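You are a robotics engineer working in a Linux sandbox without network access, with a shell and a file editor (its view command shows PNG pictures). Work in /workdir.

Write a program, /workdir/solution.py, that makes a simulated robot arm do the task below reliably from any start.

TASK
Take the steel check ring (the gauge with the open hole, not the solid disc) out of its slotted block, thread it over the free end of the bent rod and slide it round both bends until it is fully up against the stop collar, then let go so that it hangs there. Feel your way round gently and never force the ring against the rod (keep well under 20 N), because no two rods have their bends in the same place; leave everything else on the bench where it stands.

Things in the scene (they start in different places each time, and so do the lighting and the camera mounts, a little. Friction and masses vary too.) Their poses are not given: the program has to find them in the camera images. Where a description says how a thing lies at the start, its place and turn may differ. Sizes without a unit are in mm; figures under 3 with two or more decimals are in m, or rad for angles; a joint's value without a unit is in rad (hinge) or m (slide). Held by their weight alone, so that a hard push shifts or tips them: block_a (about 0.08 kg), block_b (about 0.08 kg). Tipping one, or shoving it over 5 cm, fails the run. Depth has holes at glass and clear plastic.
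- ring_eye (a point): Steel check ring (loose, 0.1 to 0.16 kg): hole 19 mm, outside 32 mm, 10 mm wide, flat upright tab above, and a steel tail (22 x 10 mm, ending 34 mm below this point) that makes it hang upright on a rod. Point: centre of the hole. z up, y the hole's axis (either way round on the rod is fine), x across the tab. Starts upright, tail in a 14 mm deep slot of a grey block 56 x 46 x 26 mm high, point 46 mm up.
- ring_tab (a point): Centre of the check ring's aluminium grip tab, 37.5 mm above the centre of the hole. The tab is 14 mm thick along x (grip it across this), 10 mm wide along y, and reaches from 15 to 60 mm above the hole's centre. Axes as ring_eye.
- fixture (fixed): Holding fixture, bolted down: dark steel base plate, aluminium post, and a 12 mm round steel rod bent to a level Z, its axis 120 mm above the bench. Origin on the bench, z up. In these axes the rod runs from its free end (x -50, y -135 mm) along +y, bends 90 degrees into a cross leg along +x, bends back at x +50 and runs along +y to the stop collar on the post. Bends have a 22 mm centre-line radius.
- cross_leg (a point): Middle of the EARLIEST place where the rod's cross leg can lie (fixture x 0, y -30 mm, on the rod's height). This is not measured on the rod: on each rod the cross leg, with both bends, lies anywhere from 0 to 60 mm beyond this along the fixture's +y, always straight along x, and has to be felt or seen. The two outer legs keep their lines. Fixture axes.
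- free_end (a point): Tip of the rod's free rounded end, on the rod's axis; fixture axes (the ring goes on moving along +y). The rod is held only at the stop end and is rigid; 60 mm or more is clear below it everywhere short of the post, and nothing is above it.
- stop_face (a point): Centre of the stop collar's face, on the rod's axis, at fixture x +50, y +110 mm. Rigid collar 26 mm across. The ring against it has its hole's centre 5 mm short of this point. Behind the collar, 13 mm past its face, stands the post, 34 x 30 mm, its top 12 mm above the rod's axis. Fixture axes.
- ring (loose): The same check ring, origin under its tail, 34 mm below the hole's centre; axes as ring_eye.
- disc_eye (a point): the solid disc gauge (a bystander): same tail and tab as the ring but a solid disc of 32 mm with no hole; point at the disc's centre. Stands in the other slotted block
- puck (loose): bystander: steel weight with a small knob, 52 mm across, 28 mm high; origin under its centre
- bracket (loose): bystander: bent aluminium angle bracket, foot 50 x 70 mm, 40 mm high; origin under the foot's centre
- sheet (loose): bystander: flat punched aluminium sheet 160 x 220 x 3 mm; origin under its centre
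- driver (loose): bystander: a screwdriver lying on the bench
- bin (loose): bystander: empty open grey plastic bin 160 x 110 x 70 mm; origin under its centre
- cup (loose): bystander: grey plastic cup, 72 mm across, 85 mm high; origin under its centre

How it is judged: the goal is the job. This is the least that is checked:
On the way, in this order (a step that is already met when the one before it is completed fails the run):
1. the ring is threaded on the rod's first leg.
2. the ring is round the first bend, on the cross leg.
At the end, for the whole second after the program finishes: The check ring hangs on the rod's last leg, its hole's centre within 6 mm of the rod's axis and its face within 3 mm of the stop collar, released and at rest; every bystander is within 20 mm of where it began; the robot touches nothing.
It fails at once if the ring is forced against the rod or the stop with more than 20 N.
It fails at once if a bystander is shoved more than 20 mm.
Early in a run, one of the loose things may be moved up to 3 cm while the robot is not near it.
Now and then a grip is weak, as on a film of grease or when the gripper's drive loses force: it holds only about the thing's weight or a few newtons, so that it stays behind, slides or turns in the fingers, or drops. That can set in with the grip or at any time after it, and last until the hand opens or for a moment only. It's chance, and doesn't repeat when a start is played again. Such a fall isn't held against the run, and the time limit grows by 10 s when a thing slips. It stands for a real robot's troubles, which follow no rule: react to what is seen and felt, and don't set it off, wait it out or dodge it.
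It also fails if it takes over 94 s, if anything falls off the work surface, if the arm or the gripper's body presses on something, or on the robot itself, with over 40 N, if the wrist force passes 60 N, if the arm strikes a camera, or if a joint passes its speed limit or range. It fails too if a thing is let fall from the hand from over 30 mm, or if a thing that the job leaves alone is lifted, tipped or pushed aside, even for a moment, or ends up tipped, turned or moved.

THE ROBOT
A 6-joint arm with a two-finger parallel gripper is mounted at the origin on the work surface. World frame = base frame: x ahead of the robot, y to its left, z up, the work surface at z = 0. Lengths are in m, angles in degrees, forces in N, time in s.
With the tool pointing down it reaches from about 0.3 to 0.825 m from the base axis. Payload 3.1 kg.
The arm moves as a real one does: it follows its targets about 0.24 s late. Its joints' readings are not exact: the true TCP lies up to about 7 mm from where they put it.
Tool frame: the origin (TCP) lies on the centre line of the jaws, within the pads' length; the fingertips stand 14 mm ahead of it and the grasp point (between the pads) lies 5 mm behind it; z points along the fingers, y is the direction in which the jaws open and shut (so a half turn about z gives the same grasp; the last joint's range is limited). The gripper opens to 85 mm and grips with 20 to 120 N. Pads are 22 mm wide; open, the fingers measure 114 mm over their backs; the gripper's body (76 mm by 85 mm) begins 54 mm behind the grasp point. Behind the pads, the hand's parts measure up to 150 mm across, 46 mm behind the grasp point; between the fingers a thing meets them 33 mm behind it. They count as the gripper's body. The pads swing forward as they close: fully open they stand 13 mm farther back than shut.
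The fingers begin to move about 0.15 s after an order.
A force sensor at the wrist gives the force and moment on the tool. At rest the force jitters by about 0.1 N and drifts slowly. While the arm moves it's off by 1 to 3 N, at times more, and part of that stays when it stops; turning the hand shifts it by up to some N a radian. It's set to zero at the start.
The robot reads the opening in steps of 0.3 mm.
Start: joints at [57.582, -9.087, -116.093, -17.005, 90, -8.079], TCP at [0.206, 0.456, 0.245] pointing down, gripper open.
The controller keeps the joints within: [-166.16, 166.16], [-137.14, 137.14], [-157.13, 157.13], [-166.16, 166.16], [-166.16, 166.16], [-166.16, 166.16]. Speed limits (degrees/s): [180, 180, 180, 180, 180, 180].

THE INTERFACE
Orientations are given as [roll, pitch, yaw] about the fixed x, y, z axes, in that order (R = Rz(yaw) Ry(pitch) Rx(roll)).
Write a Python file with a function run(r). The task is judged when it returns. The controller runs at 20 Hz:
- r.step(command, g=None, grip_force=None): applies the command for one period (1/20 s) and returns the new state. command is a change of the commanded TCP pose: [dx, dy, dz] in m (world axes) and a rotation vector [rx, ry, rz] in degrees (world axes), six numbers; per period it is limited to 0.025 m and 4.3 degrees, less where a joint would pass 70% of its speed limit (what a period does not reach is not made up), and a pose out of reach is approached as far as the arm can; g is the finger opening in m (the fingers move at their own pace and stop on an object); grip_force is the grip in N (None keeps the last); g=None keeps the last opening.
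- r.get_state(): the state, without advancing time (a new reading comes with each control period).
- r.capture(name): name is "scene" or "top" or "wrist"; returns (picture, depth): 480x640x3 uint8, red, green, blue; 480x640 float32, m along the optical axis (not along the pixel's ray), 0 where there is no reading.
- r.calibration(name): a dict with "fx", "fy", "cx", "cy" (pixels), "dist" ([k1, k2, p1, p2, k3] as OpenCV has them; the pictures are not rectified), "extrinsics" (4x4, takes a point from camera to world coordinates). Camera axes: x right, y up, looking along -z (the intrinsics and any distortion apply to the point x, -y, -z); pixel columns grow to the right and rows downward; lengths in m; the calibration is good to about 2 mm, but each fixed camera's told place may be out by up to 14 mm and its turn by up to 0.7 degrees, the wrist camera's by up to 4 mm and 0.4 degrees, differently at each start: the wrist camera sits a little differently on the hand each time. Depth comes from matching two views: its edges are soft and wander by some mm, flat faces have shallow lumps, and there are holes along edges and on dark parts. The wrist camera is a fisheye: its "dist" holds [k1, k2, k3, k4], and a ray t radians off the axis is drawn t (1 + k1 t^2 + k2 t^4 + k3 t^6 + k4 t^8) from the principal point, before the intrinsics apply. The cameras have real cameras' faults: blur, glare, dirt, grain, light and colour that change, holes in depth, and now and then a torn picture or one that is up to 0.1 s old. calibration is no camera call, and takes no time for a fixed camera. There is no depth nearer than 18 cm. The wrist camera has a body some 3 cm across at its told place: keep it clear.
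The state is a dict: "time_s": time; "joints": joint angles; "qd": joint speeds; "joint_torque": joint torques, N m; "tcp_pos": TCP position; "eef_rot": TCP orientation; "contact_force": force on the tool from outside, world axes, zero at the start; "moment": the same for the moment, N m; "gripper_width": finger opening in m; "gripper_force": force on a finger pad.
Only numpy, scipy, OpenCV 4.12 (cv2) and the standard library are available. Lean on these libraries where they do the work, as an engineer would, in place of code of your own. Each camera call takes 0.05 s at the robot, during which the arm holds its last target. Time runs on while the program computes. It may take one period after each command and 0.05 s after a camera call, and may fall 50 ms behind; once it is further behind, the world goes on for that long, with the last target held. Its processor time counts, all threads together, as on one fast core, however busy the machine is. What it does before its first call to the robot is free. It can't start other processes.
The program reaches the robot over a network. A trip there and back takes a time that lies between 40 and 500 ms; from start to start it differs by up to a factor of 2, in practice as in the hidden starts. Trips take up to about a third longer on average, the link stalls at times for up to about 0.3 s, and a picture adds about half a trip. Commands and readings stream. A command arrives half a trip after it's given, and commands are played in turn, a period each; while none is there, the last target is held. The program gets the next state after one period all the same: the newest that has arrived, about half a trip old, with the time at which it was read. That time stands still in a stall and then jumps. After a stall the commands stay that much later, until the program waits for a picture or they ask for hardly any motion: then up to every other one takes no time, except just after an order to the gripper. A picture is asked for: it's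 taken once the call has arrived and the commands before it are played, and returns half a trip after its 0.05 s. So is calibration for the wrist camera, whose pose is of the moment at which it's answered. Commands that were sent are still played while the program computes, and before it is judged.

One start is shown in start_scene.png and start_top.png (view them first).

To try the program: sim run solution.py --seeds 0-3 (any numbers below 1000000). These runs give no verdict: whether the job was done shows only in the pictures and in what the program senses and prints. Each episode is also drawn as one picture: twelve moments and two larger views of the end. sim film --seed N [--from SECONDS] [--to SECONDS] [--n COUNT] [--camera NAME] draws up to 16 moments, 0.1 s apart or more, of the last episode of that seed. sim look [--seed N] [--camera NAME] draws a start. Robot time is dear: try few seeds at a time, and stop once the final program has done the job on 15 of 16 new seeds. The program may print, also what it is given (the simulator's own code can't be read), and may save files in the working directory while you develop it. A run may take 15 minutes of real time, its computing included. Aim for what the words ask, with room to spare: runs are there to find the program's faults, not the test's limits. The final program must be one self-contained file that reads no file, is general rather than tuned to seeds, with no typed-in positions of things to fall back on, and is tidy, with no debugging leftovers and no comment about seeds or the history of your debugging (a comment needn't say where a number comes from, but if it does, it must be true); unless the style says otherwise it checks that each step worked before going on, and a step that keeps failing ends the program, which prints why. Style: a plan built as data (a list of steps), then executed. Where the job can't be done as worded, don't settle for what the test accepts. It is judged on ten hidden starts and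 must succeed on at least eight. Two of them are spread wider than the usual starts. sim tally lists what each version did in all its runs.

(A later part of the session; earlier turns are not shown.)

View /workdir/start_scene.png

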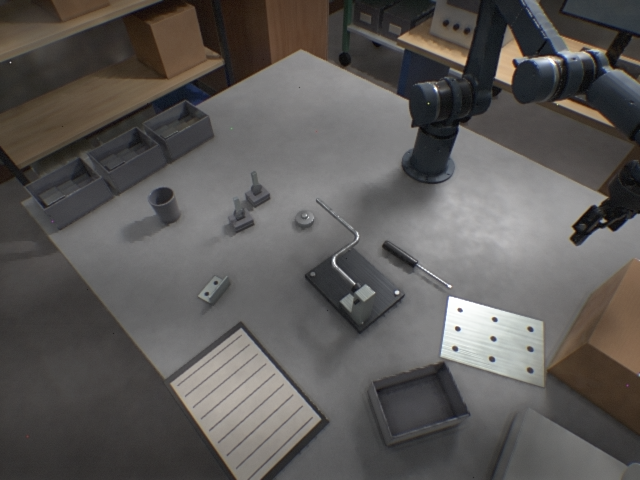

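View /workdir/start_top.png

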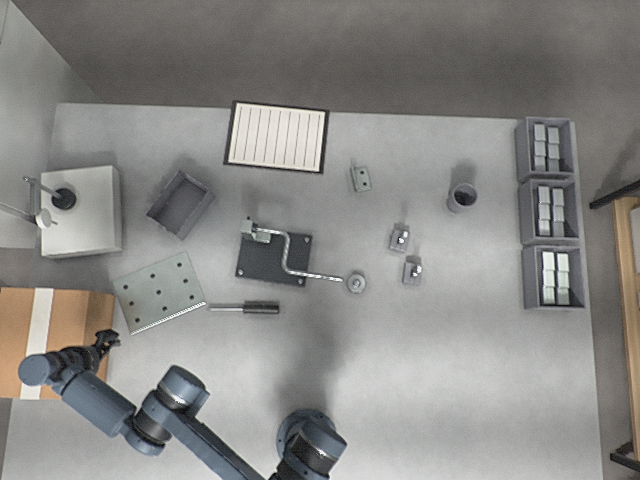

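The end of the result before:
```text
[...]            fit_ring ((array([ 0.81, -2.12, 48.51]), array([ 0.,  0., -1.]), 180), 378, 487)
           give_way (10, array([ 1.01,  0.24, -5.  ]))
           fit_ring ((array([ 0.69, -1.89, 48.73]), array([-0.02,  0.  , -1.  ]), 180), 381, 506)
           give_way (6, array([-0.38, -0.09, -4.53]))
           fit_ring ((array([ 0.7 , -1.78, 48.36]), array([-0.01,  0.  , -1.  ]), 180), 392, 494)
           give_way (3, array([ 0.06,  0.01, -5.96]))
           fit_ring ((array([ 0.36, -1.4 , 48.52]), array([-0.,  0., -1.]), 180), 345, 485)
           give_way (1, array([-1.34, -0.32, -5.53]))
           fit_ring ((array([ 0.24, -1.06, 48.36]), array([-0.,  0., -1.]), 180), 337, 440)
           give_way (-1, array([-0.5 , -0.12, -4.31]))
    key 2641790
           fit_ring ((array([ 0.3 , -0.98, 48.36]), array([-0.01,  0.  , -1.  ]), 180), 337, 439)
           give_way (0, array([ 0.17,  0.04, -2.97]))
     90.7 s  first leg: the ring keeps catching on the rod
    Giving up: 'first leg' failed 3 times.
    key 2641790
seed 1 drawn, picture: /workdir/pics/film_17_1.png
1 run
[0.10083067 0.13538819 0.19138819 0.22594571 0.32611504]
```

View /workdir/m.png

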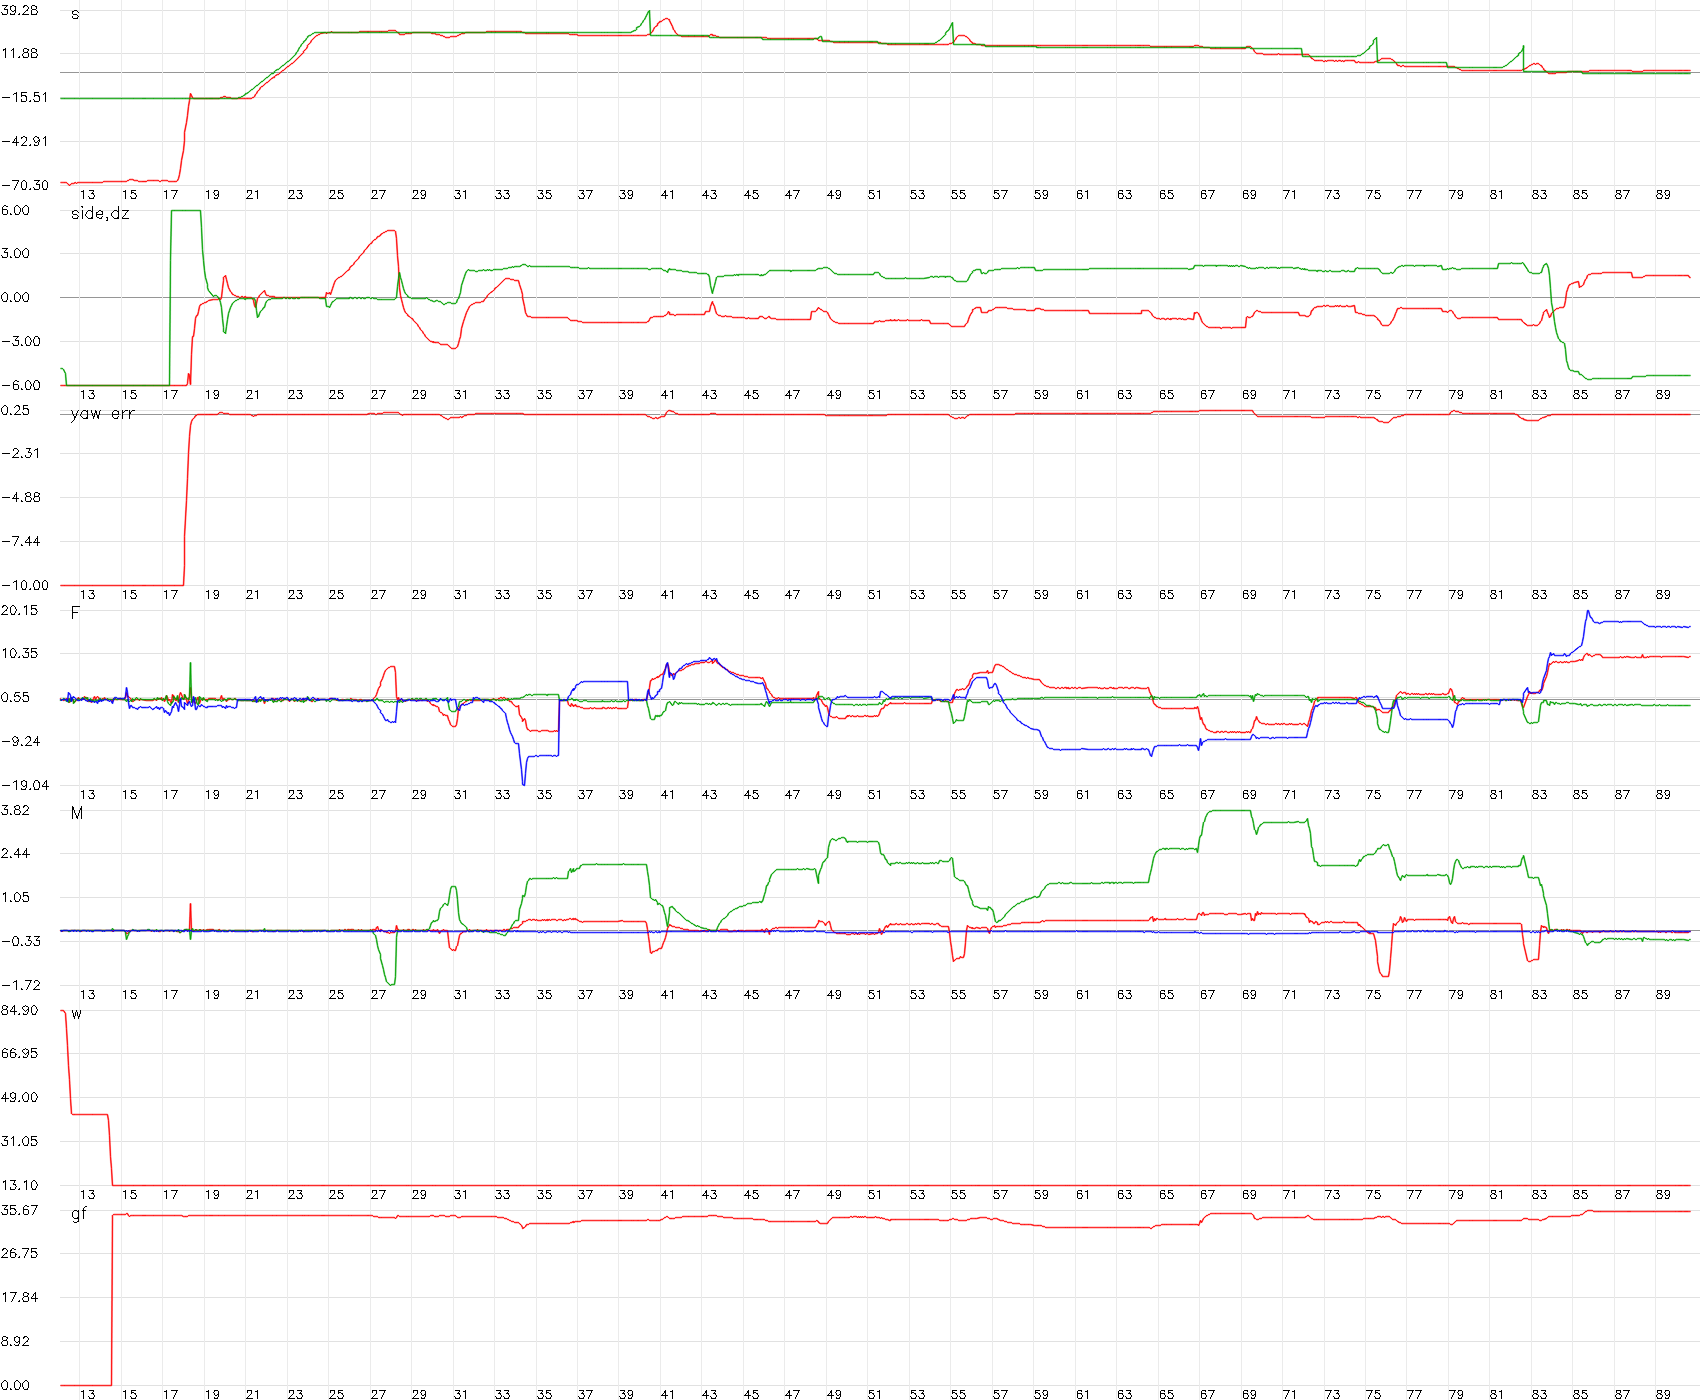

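```bash
cd /workdir; cat > vj.py <<'E'
from vl import *
D=load(sys.argv[3] if len(sys.argv)>3 else None);L=D['log'];t=np.array([l[1]['time_s'] for l in L]);a=(t>float(sys.argv[1]))&(t<float(sys.argv[2]))
qc=np.degrees([joints_for(l[0]) for l in L]);qm=np.array([l[1]['joints'] for l in L]);tq=np.array([l[1]['joint_torque'] for l in L]);F=np.array([l[1]['contact_force'] for l in L])
pc=np.array([l[0][:3] for l in L]);pm=np.array([l[1]['tcp_pos'] for l in L]);i=np.argmax(a)
plot([('pc xyz, pm xyz',t[a],(np.c_[pc,pm][a]-np.r_[pc[i],pc[i]])*1e3)]+[(f'J{j+1} cmd, meas',t[a],np.c_[qc[a,j],qm[a,j]]) for j in range(5)]+[('tq',t[a],tq[a,:5]-tq[a,:5].mean(0)),('F',t[a],F[a])],H=230)
E
python3 vj.py 20 47
```

View /workdir/m.png

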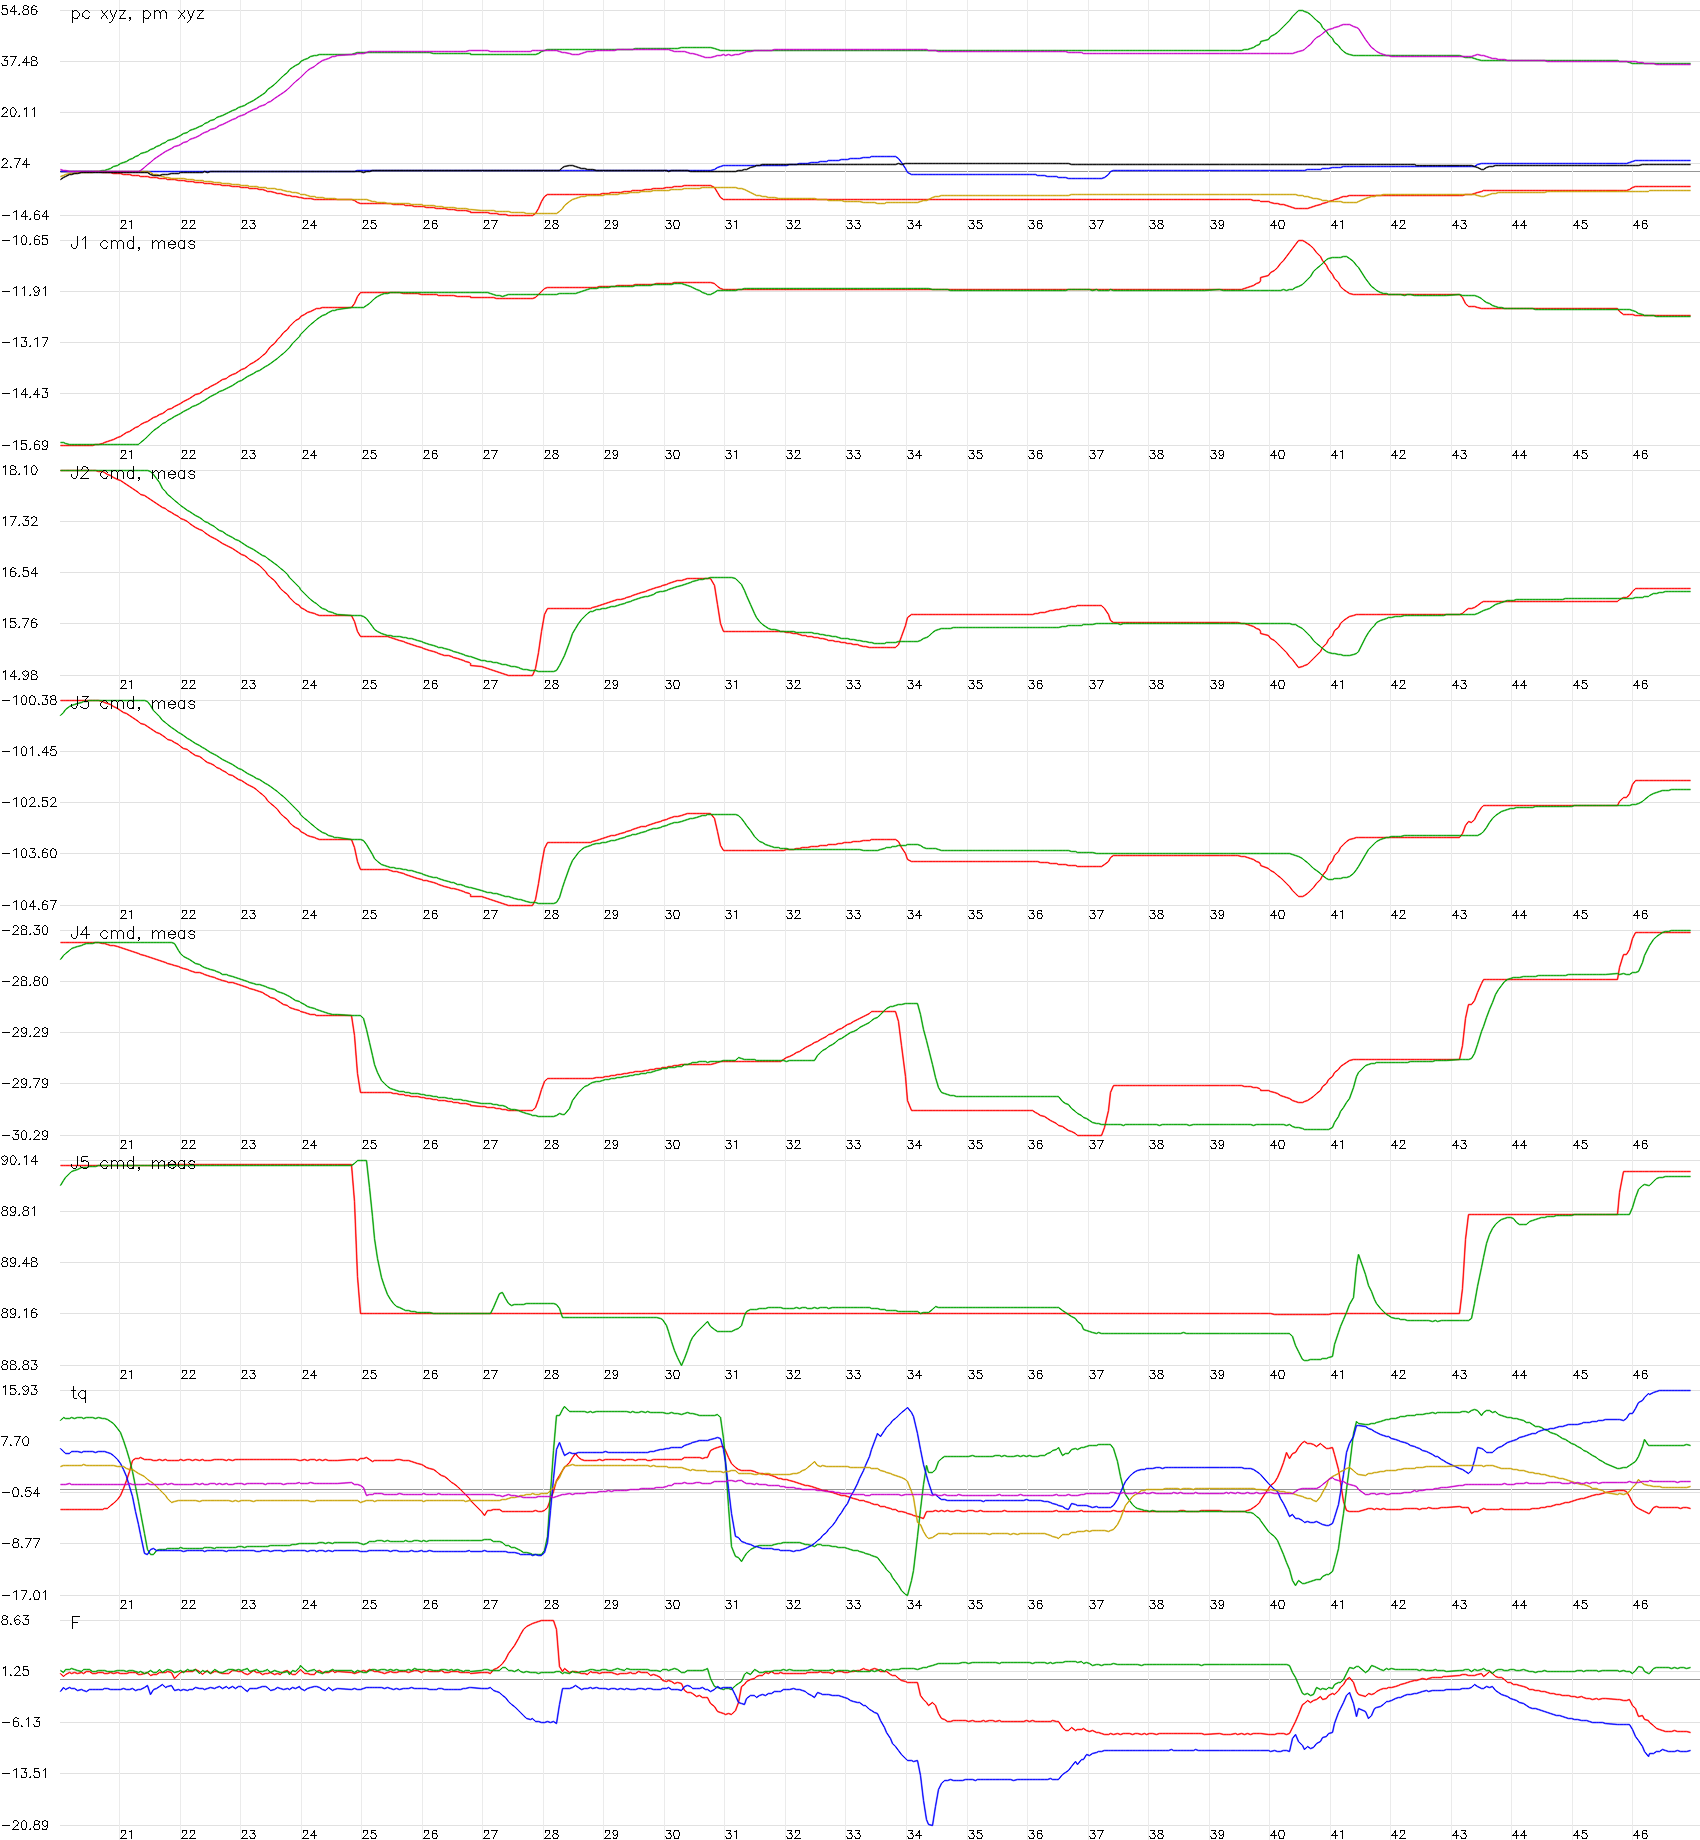

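```bash
cd /workdir; python3 - <<'E'
from vl import *
D=load();L=D['log'];t=np.array([l[1]['time_s'] for l in L]);a=(t>25)&(t<80)
F=np.array([l[1]['contact_force'] for l in L])[a];M=np.array([l[1]['moment'] for l in L])[a]
print(np.linalg.lstsq(np.c_[F,np.ones(len(F))],M,rcond=None)[0].round(3))
s=open('solution.py').read()
def rep(a,b):
    global s
    assert s.count(a)==1,(s.count(a),a); s=s.replace(a,b)
rep('''NEAREST_DEPTH = 0.18
''','''NEAREST_DEPTH = 0.18
SENSOR_TO_HOLE = 0.235  # lever of a sideways force on the held ring about the wrist sensor
''')
rep("self.free_readings, self.tool_bias, self.zero = [], np.zeros(3), np.zeros(3)","self.free_readings, self.tool_bias, self.zero = [], np.zeros((3, 2)), np.zeros((3, 2))")
rep('''np.array(self.state["contact_force"])))''','''np.c_[self.state["contact_force"], self.state["moment"]]))''')
a=s.index("    def force(self, samples=3):");b=s.index("    def look(self):")
s=s[:a]+'''    def wrench(self, samples):
        """Force and moment as columns, less the sensor's bias, part of which turns with the hand."""
        readings = [reading - axes @ self.tool_bias for axes, reading in list(self.recent)[-samples:]]
        return np.mean(readings, axis=0) - self.zero

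    def force(self, samples=3):
        """Force on the ring or the fingertips. Across the hand it comes from the moment, which is steadier."""
        (force, moment), along = self.wrench(samples).T, self.axes()[:, 2]
        return (force @ along) * along + np.cross(moment, along) / SENSOR_TO_HOLE

    def tare(self):
        """Call only when touching nothing."""
        self.zero = self.zero + self.wrench(6)

    def learn_bias(self):
        """Call at rest with the hand empty and touching nothing."""
        self.free_readings += list(self.recent)[-3:]
        axes, readings = (np.array(column) for column in zip(*self.free_readings))
        terms = np.vstack([*(axes - axes.mean(0)), 0.1 * np.eye(3)])
        values = np.vstack([*(readings - readings.mean(0)), np.zeros((3, 2))])
        self.tool_bias = np.linalg.lstsq(terms, values, rcond=None)[0]
        self.tare()

'''+s[b:]
rep('''        if norm(robot.force(6)) < FELT:
            robot.tare()
''','''        robot.settle()
''')
rep("FELT = 2.5 ","FELT = 2.0 ")
rep("0.024, 0.006, 0.010, 0.002, 0.025","0.024, 0.007, 0.010, 0.0015, 0.025")
# rod height follows the measured bench level
rep('''        self.length = self.marks[-1]
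''','''        self.length = self.marks[-1]
        self.sag = [0.0], [0.0]     # the arm's own height error at some distances along the rod
''')
rep("np.full_like(x, ROD_Z)], -1)","ROD_Z + np.interp(s, *self.sag)], -1)")
rep('''    return Rod(origin[0], origin[1], rod.yaw, rod.params[3] - slide, origin[2]), q[3:]''','''    rod = Rod(origin[0], origin[1], rod.yaw, rod.params[3] - slide, origin[2])
    rod.sag = tuple(zip(*sorted((rod.nearest(view.tcp)[0], view.floor - origin[2]) for view in views)))
    return rod, q[3:]''')
a=s.index("    def see_held_ring(self):");b=s.index("    # -- taking the ring")
s=s[:a]+'''    def see_held_ring(self):
        """The ring's pose in tool axes, or None if it is not in the hand."""
        for _ in range(2):
            if not self.robot.holds_tab():
                return None
            view = self.robot.look()
            points = view.points_near(view.tcp, 0.09)
            s, side = self.rod.nearest(points)
            height = points[:, 2] - self.rod.origin[2]
            from_rod = np.hypot(side, height - ROD_Z)
            on_fixture = ((s > -0.003) & (from_rod < 0.008)) | (s > self.rod.length - 0.002)
            local = (points[~on_fixture & (height > BLOCK_Z + 0.005)] - view.tcp) @ view.axes
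            local = local[(np.abs(local[:, 1]) < 0.022) & (norm(local) < GRIP_ABOVE + TAIL_END + 0.03)]
            guesses = [self.held] + [Ring(turn("y", a) @ up(GRIP_ABOVE + slid), turn("y", a) @ GOOD_GRIP.axes)
                                     for a, slid in ((-0.25, 0.004), (0, 0.004), (0, 0.012), (0.25, 0.004))]
            held, on_ring = fit_ring(local, guesses, "x")
            if held and on_ring.sum() > 100 and on_ring.mean() > 0.6 and abs(lean(held)) < 0.6:
                return held
        return None

    def has_slipped(self, seen):
        return not seen or norm(seen.centre - self.held.centre) > 0.0025 or abs(lean(seen) - lean(self.held)) > 0.07

'''+s[b:]
rep('''        shift, turned = self.see_held_ring()
        if shift > 0.004 or turned > 0.1:
            robot.move(robot.shifted(up(-0.009 + min(max(self.held.centre[2] - GRIP_ABOVE, 0), 0.009))))
''','''        seen = self.see_held_ring()
        if not seen or abs(seen.centre[2] - GRIP_ABOVE) > 0.003:
''')
rep('''            raise StepFailed("the ring did not come up with the hand")
''','''            raise StepFailed("the ring did not come up with the hand")
        self.held = seen
''')
a=s.index("        if (robot.move(robot.shifted(up(0.012))");b=s.index("    def find_fallen_ring")
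s=s[:a]+'''        arrived = (robot.move(robot.shifted(up(0.012)), speed=0.05, stop=dropped)
                   and robot.travel(self.pose_on_rod(self.s), self.rod.origin[2] + CARRY_Z + GRIP_ABOVE, dropped))
        seen = arrived and self.see_held_ring()
        if not seen:
            raise StepFailed("the ring fell out of the hand", "find fallen ring")
        self.held = seen
        robot.move(self.pose_on_rod(self.s))
        robot.settle()
        robot.tare()

'''+s[b:]
rep('''        shift, turned = self.see_held_ring()
        if shift > 0.002 or turned > 0.07:
            if self.s > 0.004 or not np.isfinite(shift):
                raise self.slip_error()
''','''        seen = self.see_held_ring()
        if self.has_slipped(seen):
            if self.s > 0.004 or not seen:
                raise self.slip_error()
            self.held = seen
''')
a=s.index("    def seat(self):");b=s.index("    def hanging_ring")
s=s[:a]+'''    def seat(self):
        """Feel for the collar, with the ring lowered almost onto the rod, and let go there."""
        robot, along = self.robot, heading(self.rod.at(self.rod.length)[1])
        robot.move(robot.shifted(up(-PLAY / 2)), speed=0.004)
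        touch = robot.creep(along, 0.009, TOUCH_SPEED, 1.0)
        if touch is None:
            raise StepFailed("the collar was not felt", "take ring on rod")
        robot.move(robot.shifted(along * ((touch - robot.target[:3]) @ along)))
        robot.settle()
        self.let_go()

'''+s[b:]
open('solution.py','w').write(s)
E
cat solution.py devtail.py > dev.py; sim run dev.py --seeds 1-3;  python3 vl.py 12 95
```

View /workdir/m.png

```text
[[-0.006 -0.233  0.004]
 [ 0.237 -0.    -0.003]
 [ 0.001 -0.    -0.001]
 [-0.304  0.251 -0.014]]
seed 1: ran (55.55 s, 0.22 s of it while the program computed)
  peaks (forces smoothed over 0.04 s; joint_speed as a share of its limit): {'wrist_N': 4.32, 'joint_speed': 0.43}
  printed:
      0.0 s  survey: ok
           fit_rod (array([634.88,  57.27, 228.95,  17.8 ]), array([1.89, 1.87, 6.5 ]), [np.float64(-0.52), np.float64(-0.88), np.float64(-1.48)])
      9.1 s  measure rod: ok
           fit_ring ((array([ 651.97, -147.88,   43.97]), array([0., 0., 1.]), 84), 798, 828)
           hole_depth 10.3
     10.5 s  find ring: ok
           fit_ring ((array([ 652.4 , -147.7 ,   43.81]), array([0.  , 0.01, 1.  ]), 86), 709, 745)
           fit_ring ((array([ 0.28, -0.75, 48.06]), array([-0.01,  0.  , -1.  ]), 180), 619, 674)
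     16.2 s  pick: ok
           fit_ring ((array([ 0.21, -0.77, 47.92]), array([-0.,  0., -1.]), 180), 658, 809)
     20.4 s  carry: ok
           fit_ring ((array([ 0.25, -0.96, 48.54]), array([-0.,  0., -1.]), 180), 368, 487)
     24.6 s  thread: ok
           fit_ring ((array([ 0.51, -1.13, 48.5 ]), array([-0.01,  0.  , -1.  ]), 180), 376, 417)
     29.1 s  first leg: ok
           fit_ring ((array([-0.02, -0.77, 48.24]), array([ 0.01,  0.  , -1.  ]), 180), 403, 450)
     37.7 s  first bend: ok
           fit_ring ((array([ 1.09, -1.06, 48.54]), array([-0.02,  0.  , -1.  ]), 180), 359, 412)
     47.4 s  second bend: ok
     48.9 s  last stretch: ok
           creep (array([ 50.01, 102.96, 118.63]), array([ 0.24, -1.  ,  0.17]))
     53.2 s  seat: ok
           fit_ring ((array([659.8 , 169.74, 114.08]), array([-0.01, -0.02,  1.  ]), 103), 376, 395)
    final [0.05 0.1  0.12] [-0.01 -0.02  1.  ] -0.008000000000000007
     54.1 s  check result: ok
    The ring hangs against the collar.
    key 2641790
seed 2: ran (61.7 s, 0.28 s of it while the program computed)
  peaks (forces smoothed over 0.04 s; joint_speed as a share of its limit): {'wrist_N': 6.22, 'joint_speed': 0.46}
  printed:
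      0.2 s  survey: ok
           fit_rod (array([ 524.68,   19.1 , -244.24,   34.87]), array([ 3.81, -0.5 ,  0.65]), [np.float64(-3.69), np.float64(-3.61), np.float64(-3.46)])
      9.6 s  measure rod: ok
           fit_ring ((array([ 441.31, -234.96,   42.46]), array([-0., -0.,  1.]), 75), 767, 868)
           hole_depth -0.3
           fit_ring ((array([ 635.37, -299.16,   41.85]), array([0., 0., 1.]), 57), 785, 816)
           hole_depth 9.4
     13.2 s  find ring: ok
           fit_ring ((array([ 634.76, -299.1 ,   41.67]), array([0.  , 0.01, 1.  ]), 59), 710, 741)
           fit_ring ((array([ 0.25, -0.15, 47.82]), array([-0.,  0., -1.]), 180), 686, 737)
     19.3 s  pick: ok
           fit_ring ((array([ 0.09, -0.  , 47.66]), array([-0.,  0., -1.]), 180), 691, 817)
     23.5 s  carry: ok
           fit_ring ((array([ 0.05, -0.11, 47.88]), array([ 0.01,  0.  , -1.  ]), 180), 411, 509)
     28.0 s  thread: ok
           fit_ring ((array([ 0.27,  0.06, 48.24]), array([-0.02,  0.  , -1.  ]), 180), 378, 430)
     33.3 s  first leg: ok
           fit_ring ((array([ 0.23, -0.43, 47.98]), array([ 0.01,  0.  , -1.  ]), 180), 412, 458)
     42.2 s  first bend: ok
           fit_ring ((array([ 0.05, -0.08, 48.02]), array([ 0.01,  0.  , -1.  ]), 180), 401, 451)
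     51.1 s  second bend: ok
     52.7 s  last stretch: ok
           creep (array([ 50.59, 103.01, 117.72]), array([-0.28, -1.19, -0.42]))
     59.2 s  seat: ok
           fit_ring ((array([598.42, 106.6 , 112.55]), array([0.02, 0.  , 1.  ]), 76), 383, 398)
    final [0.05 0.1  0.12] [0.02 0.   1.  ] -0.008000000000000007
     60.2 s  check result: ok
    The ring hangs against the collar.
    key 2826216
seed 3: ran (71.94 s, 0.21 s of it while the program computed)
  peaks (forces smoothed over 0.04 s; joint_speed as a share of its limit): {'wrist_N': 5.64, 'joint_speed': 0.45}
  printed:
      0.0 s  survey: ok
           fit_rod (array([483.77, 176.24,  24.39,   5.03]), array([ 0.47, -0.09,  6.36]), [np.float64(-0.62), np.float64(-0.55), np.float64(-0.43)])
      8.3 s  measure rod: ok
           fit_ring ((array([ 632.83, -239.73,   44.59]), array([-0.  ,  0.01,  1.  ]), 104), 748, 835)
           hole_depth -0.1
           fit_ring ((array([ 464.83, -323.23,   44.99]), array([-0.,  0.,  1.]), 101), 792, 811)
           hole_depth 9.3
     12.3 s  find ring: ok
           fit_ring ((array([ 465.23, -323.53,   44.91]), array([ 0., -0.,  1.]), 103), 713, 735)
           fit_ring ((array([ 0.74, -0.04, 47.9 ]), array([-0.,  0., -1.]), 180), 619, 672)
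     17.9 s  pick: ok
           fit_ring ((array([ 3.19,  0.17, 48.41]), array([-0.05,  0.  , -1.  ]), 180), 653, 788)
     22.7 s  carry: ok
           fit_ring ((array([ 3.11,  0.22, 49.01]), array([-0.04,  0.  , -1.  ]), 180), 372, 467)
     26.9 s  thread: ok
           fit_ring ((array([ 3.11,  0.37, 49.17]), array([-0.05,  0.  , -1.  ]), 180), 341, 387)
     30.8 s  first leg: ok
           fit_ring ((array([ 3.3 , -0.24, 49.18]), array([-0.05,  0.  , -1.  ]), 180), 371, 407)
     39.4 s  first bend: ok
           fit_ring ((array([ 3.4 , -0.13, 49.15]), array([-0.04,  0.  , -1.  ]), 180), 380, 430)
     49.5 s  second bend: ok
     51.0 s  last stretch: ok
           creep None
     57.8 s  seat: the collar was not felt
           fit_ring ((array([531.93, 280.06, 115.11]), array([-0.01, -0.  ,  1.  ]), 91), 389, 396)
     64.1 s  take ring on rod: ok
     64.1 s  thread: ok
     64.1 s  first leg: ok
     64.1 s  first bend: ok
     64.1 s  second bend: ok
     64.1 s  last stretch: ok
           creep (array([ 48.82, 102.44, 116.51]), array([ 0.32, -1.  ,  4.08]))
     69.7 s  seat: ok
           fit_ring ((array([529.97, 280.14, 115.42]), array([ 0.02, -0.01,  1.  ]), 91), 349, 359)
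    final [0.05 0.1  0.12] [ 0.02 -0.01  1.  ] -0.007608784778216526
     70.5 s  check result: ok
    The ring hangs against the collar.
    key 2947204
seed 1 drawn, picture: /workdir/pics/film_20_1.png
seed 2 drawn, picture: /workdir/pics/film_20_2.png
seed 3 drawn, picture: /workdir/pics/film_20_3.png
3 run
[0.0880277  0.12258522 0.17858522 0.21314274 0.32611504]
```

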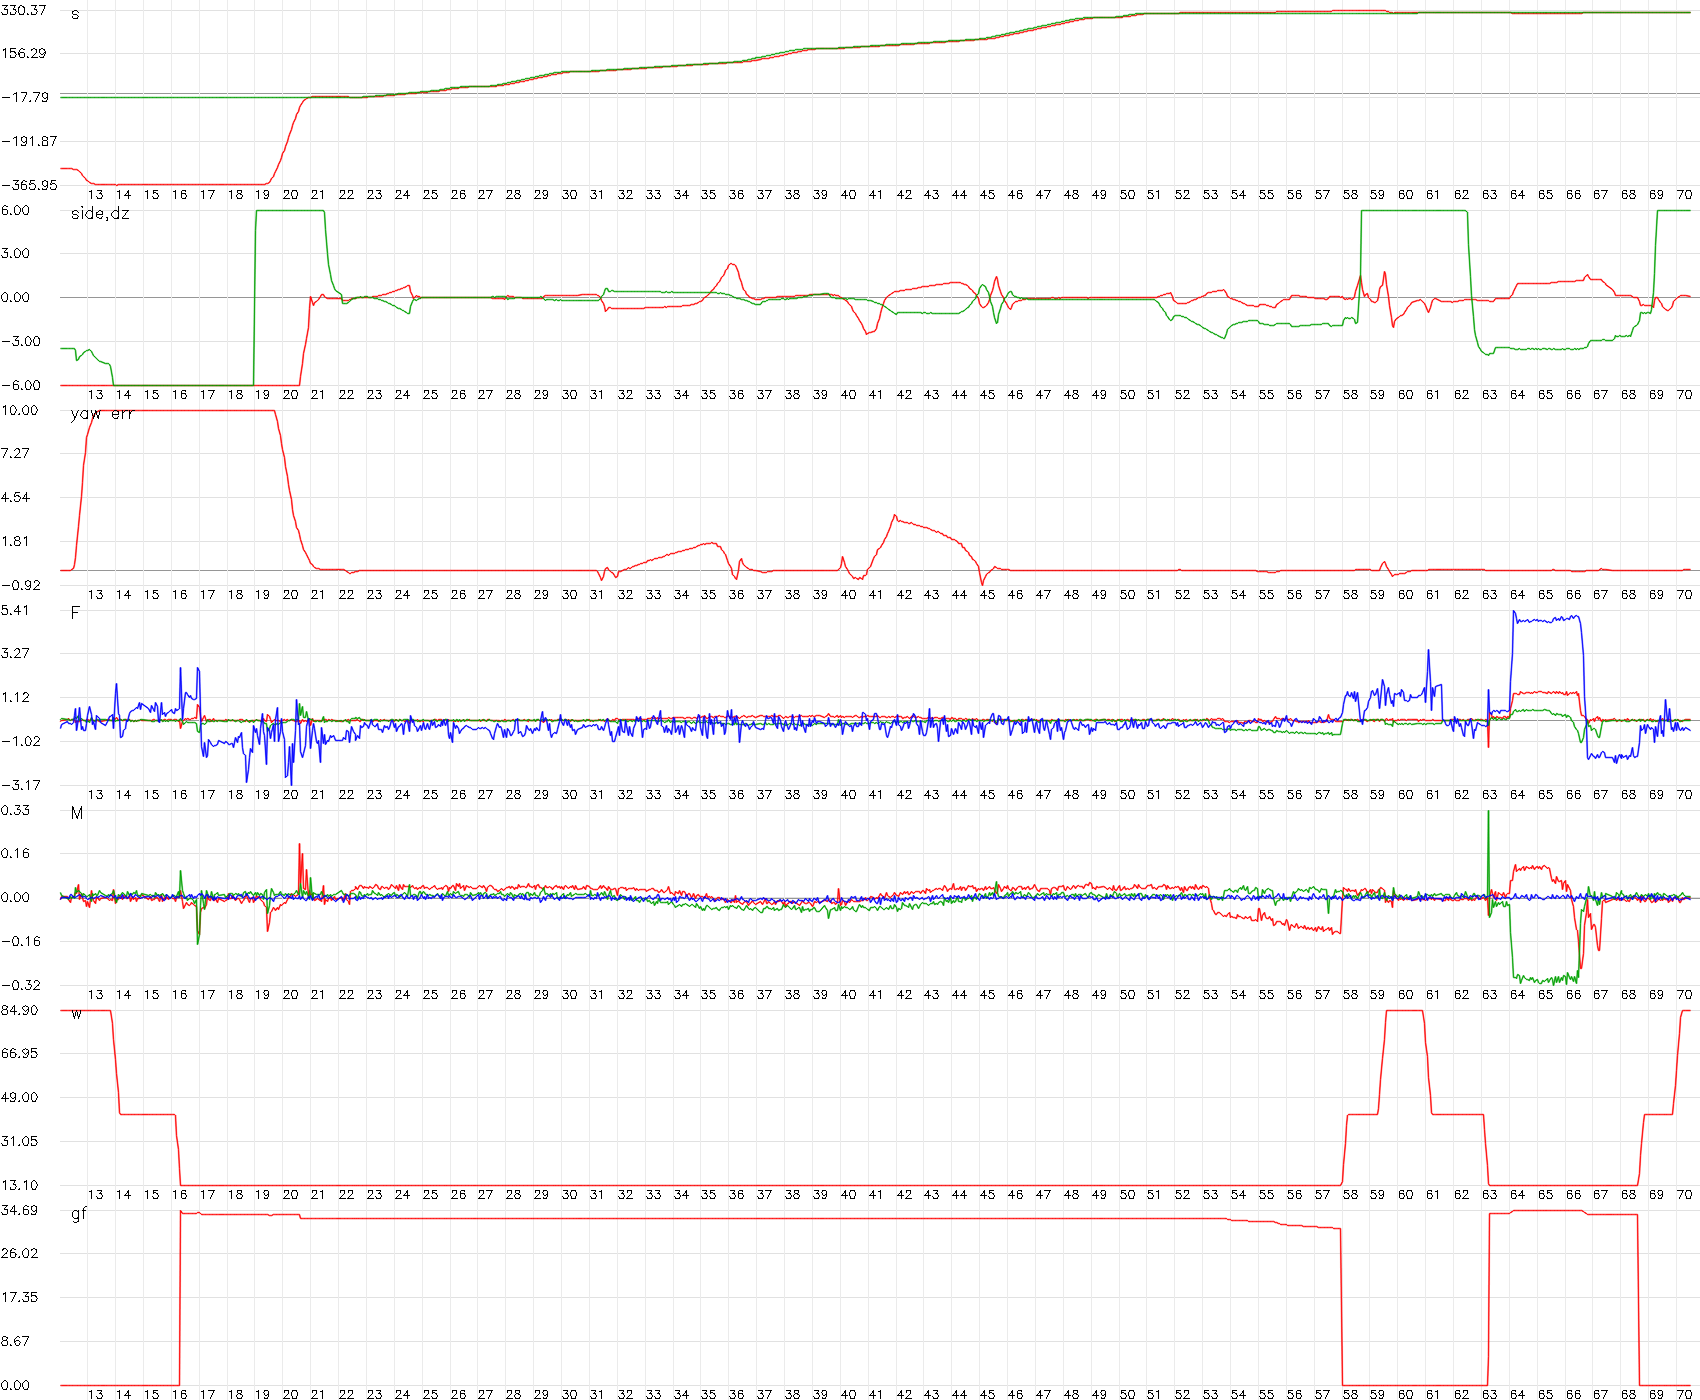

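```bash
cd /workdir; cat > vk.py <<'E'
from vl import *
np.set_printoptions(precision=3,suppress=True,linewidth=200)
D=load(sys.argv[3]);L=D['log'];t=np.array([l[1]['time_s'] for l in L]);a=(t>float(sys.argv[1]))&(t<float(sys.argv[2]))
qc=np.degrees([joints_for(l[0]) for l in L]);qm=np.array([l[1]['joints'] for l in L]);tq=np.array([l[1]['joint_torque'] for l in L]);qd=np.array([l[1]['qd'] for l in L])
plot([(f'J{j+1} cmd, meas',t[a],np.c_[qc[a,j],qm[a,j]]) for j in range(4)]+[('tq',t[a],tq[a,:5]-tq[a,:5].mean(0)),('qd',t[a],qd[a])],H=260)
shots,log,f,g=pickle.load(open('d/b_546.pkl','rb'))
for i in list(range(64,76))+list(range(102,118)):print(i,log[i][1]['qd'],log[i][1]['joint_torque'][:4],log[i][1]['joints'][[0,2,4]])
E
python3 vk.py 30 48 2947204
```

View /workdir/m.png

```text
64 [-0.366  0.171  0.086 -0.036  0.003 -0.252] [-3.992 -9.808 27.25  -7.24 ] [  -8.61  -111.796   90.726]
65 [-0.024  0.048  0.182 -0.086  0.087 -0.087] [-3.962 -9.845 27.23  -7.283] [  -8.617 -111.788   90.731]
66 [ 0.004 -0.101 -0.073 -0.018  0.093  0.059] [-3.98  -9.79  27.219 -7.33 ] [  -8.637 -111.77    90.741]
67 [-0.07   0.062  0.094 -0.015 -0.018 -0.126] [-3.973 -9.826 27.189 -7.207] [  -8.639 -111.769   90.743]
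68 [-0.097  0.176 -0.203  0.081 -0.088  0.03 ] [-3.987 -9.771 27.148 -7.258] [  -8.64  -111.77    90.743]
69 [ 0.029 -0.13   0.136 -0.039 -0.123  0.089] [-3.997 -9.823 27.14  -7.334] [  -8.64  -111.769   90.744]
70 [-0.005  0.168 -0.027 -0.127  0.016  0.178] [-4.102 -9.742 26.62  -7.312] [  -8.642 -111.769   90.743]
71 [-0.049  0.201 -0.022 -0.531 -0.044  6.54 ] [-3.934 -9.791 26.024 -7.313] [  -8.642 -111.769   90.743]
72 [ 0.017  0.368 -0.118 -1.016  0.069  9.493] [-3.938 -9.767 24.576 -7.303] [  -8.64  -111.768   90.743]
73 [-0.003  0.343 -0.134 -1.44  -0.075 13.437] [-3.858 -9.727 22.622 -7.324] [  -8.641 -111.77    90.744]
74 [ 0.015  0.573 -0.109 -2.058  0.029 17.904] [-3.815 -9.708 20.046 -7.273] [  -8.64  -111.768   90.744]
75 [ 0.001  0.629  0.18  -2.417  0.087 21.03 ] [-3.761 -9.772 17.864 -7.309] [  -8.641 -111.769   90.743]
102 [ 0.369  2.494 -1.991 -4.327 -0.583 46.461] [  3.976 -10.543  10.684  -7.329] [  -8.578 -115.819   90.048]
103 [ 0.38   2.239 -1.498 -3.891 -0.637 41.553] [  4.063 -10.556  10.56   -7.356] [  -8.561 -115.933   90.014]
104 [ 0.208  2.154 -1.572 -3.358 -0.476 37.028] [  3.924 -10.644  10.649  -7.354] [  -8.55  -116.017   89.986]
105 [ 0.207  1.674 -1.415 -2.996 -0.43  32.437] [  3.953 -10.616  10.572  -7.333] [  -8.54  -116.09    89.962]
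106 [ 0.181  1.397 -1.125 -2.66  -0.495 28.224] [  4.01  -10.576  10.607  -7.393] [  -8.533 -116.144   89.945]
107 [ 0.11   1.253 -0.734 -2.16  -0.192 22.988] [  3.959 -10.704  10.629  -7.288] [  -8.526 -116.197   89.928]
108 [ 0.082  1.005 -0.553 -1.524 -0.119 17.146] [  4.032 -10.699  10.555  -7.317] [  -8.52  -116.247   89.912]
109 [ 0.455  0.441 -1.565 -1.308 -0.955 12.923] [  4.287 -10.375  10.083  -7.173] [  -8.508 -116.3     89.868]
110 [ 0.856  0.706 -1.884 -0.604 -0.773  9.258] [  3.997 -10.613  10.368  -7.252] [  -8.469 -116.398   89.827]
111 [ 0.985  0.428 -1.879 -0.478 -0.606  7.097] [  3.998 -10.775  10.629  -7.387] [  -8.433 -116.482   89.799]
112 [ 0.938  0.108 -1.246 -0.428 -0.373  4.426] [  3.929 -10.71   10.633  -7.425] [  -8.38  -116.578   89.766]
113 [ 0.922  0.107 -1.067 -0.215 -0.445  3.068] [  3.882 -10.585  10.49   -7.263] [  -8.338 -116.641   89.745]
114 [ 0.586  0.231 -0.867 -0.102 -0.292  2.153] [  3.914 -10.557  10.512  -7.3  ] [  -8.304 -116.688   89.728]
115 [ 0.487  0.034 -0.9   -0.172 -0.213  1.558] [  3.961 -10.593  10.471  -7.319] [  -8.279 -116.718   89.716]
116 [ 0.5   -0.009 -0.538 -0.195 -0.358  0.928] [  3.935 -10.533  10.459  -7.297] [  -8.251 -116.753   89.703]
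117 [ 0.348  0.039 -0.446  0.032 -0.171  0.646] [  4.027 -10.556  10.415  -7.326] [  -8.233 -116.775   89.693]
```

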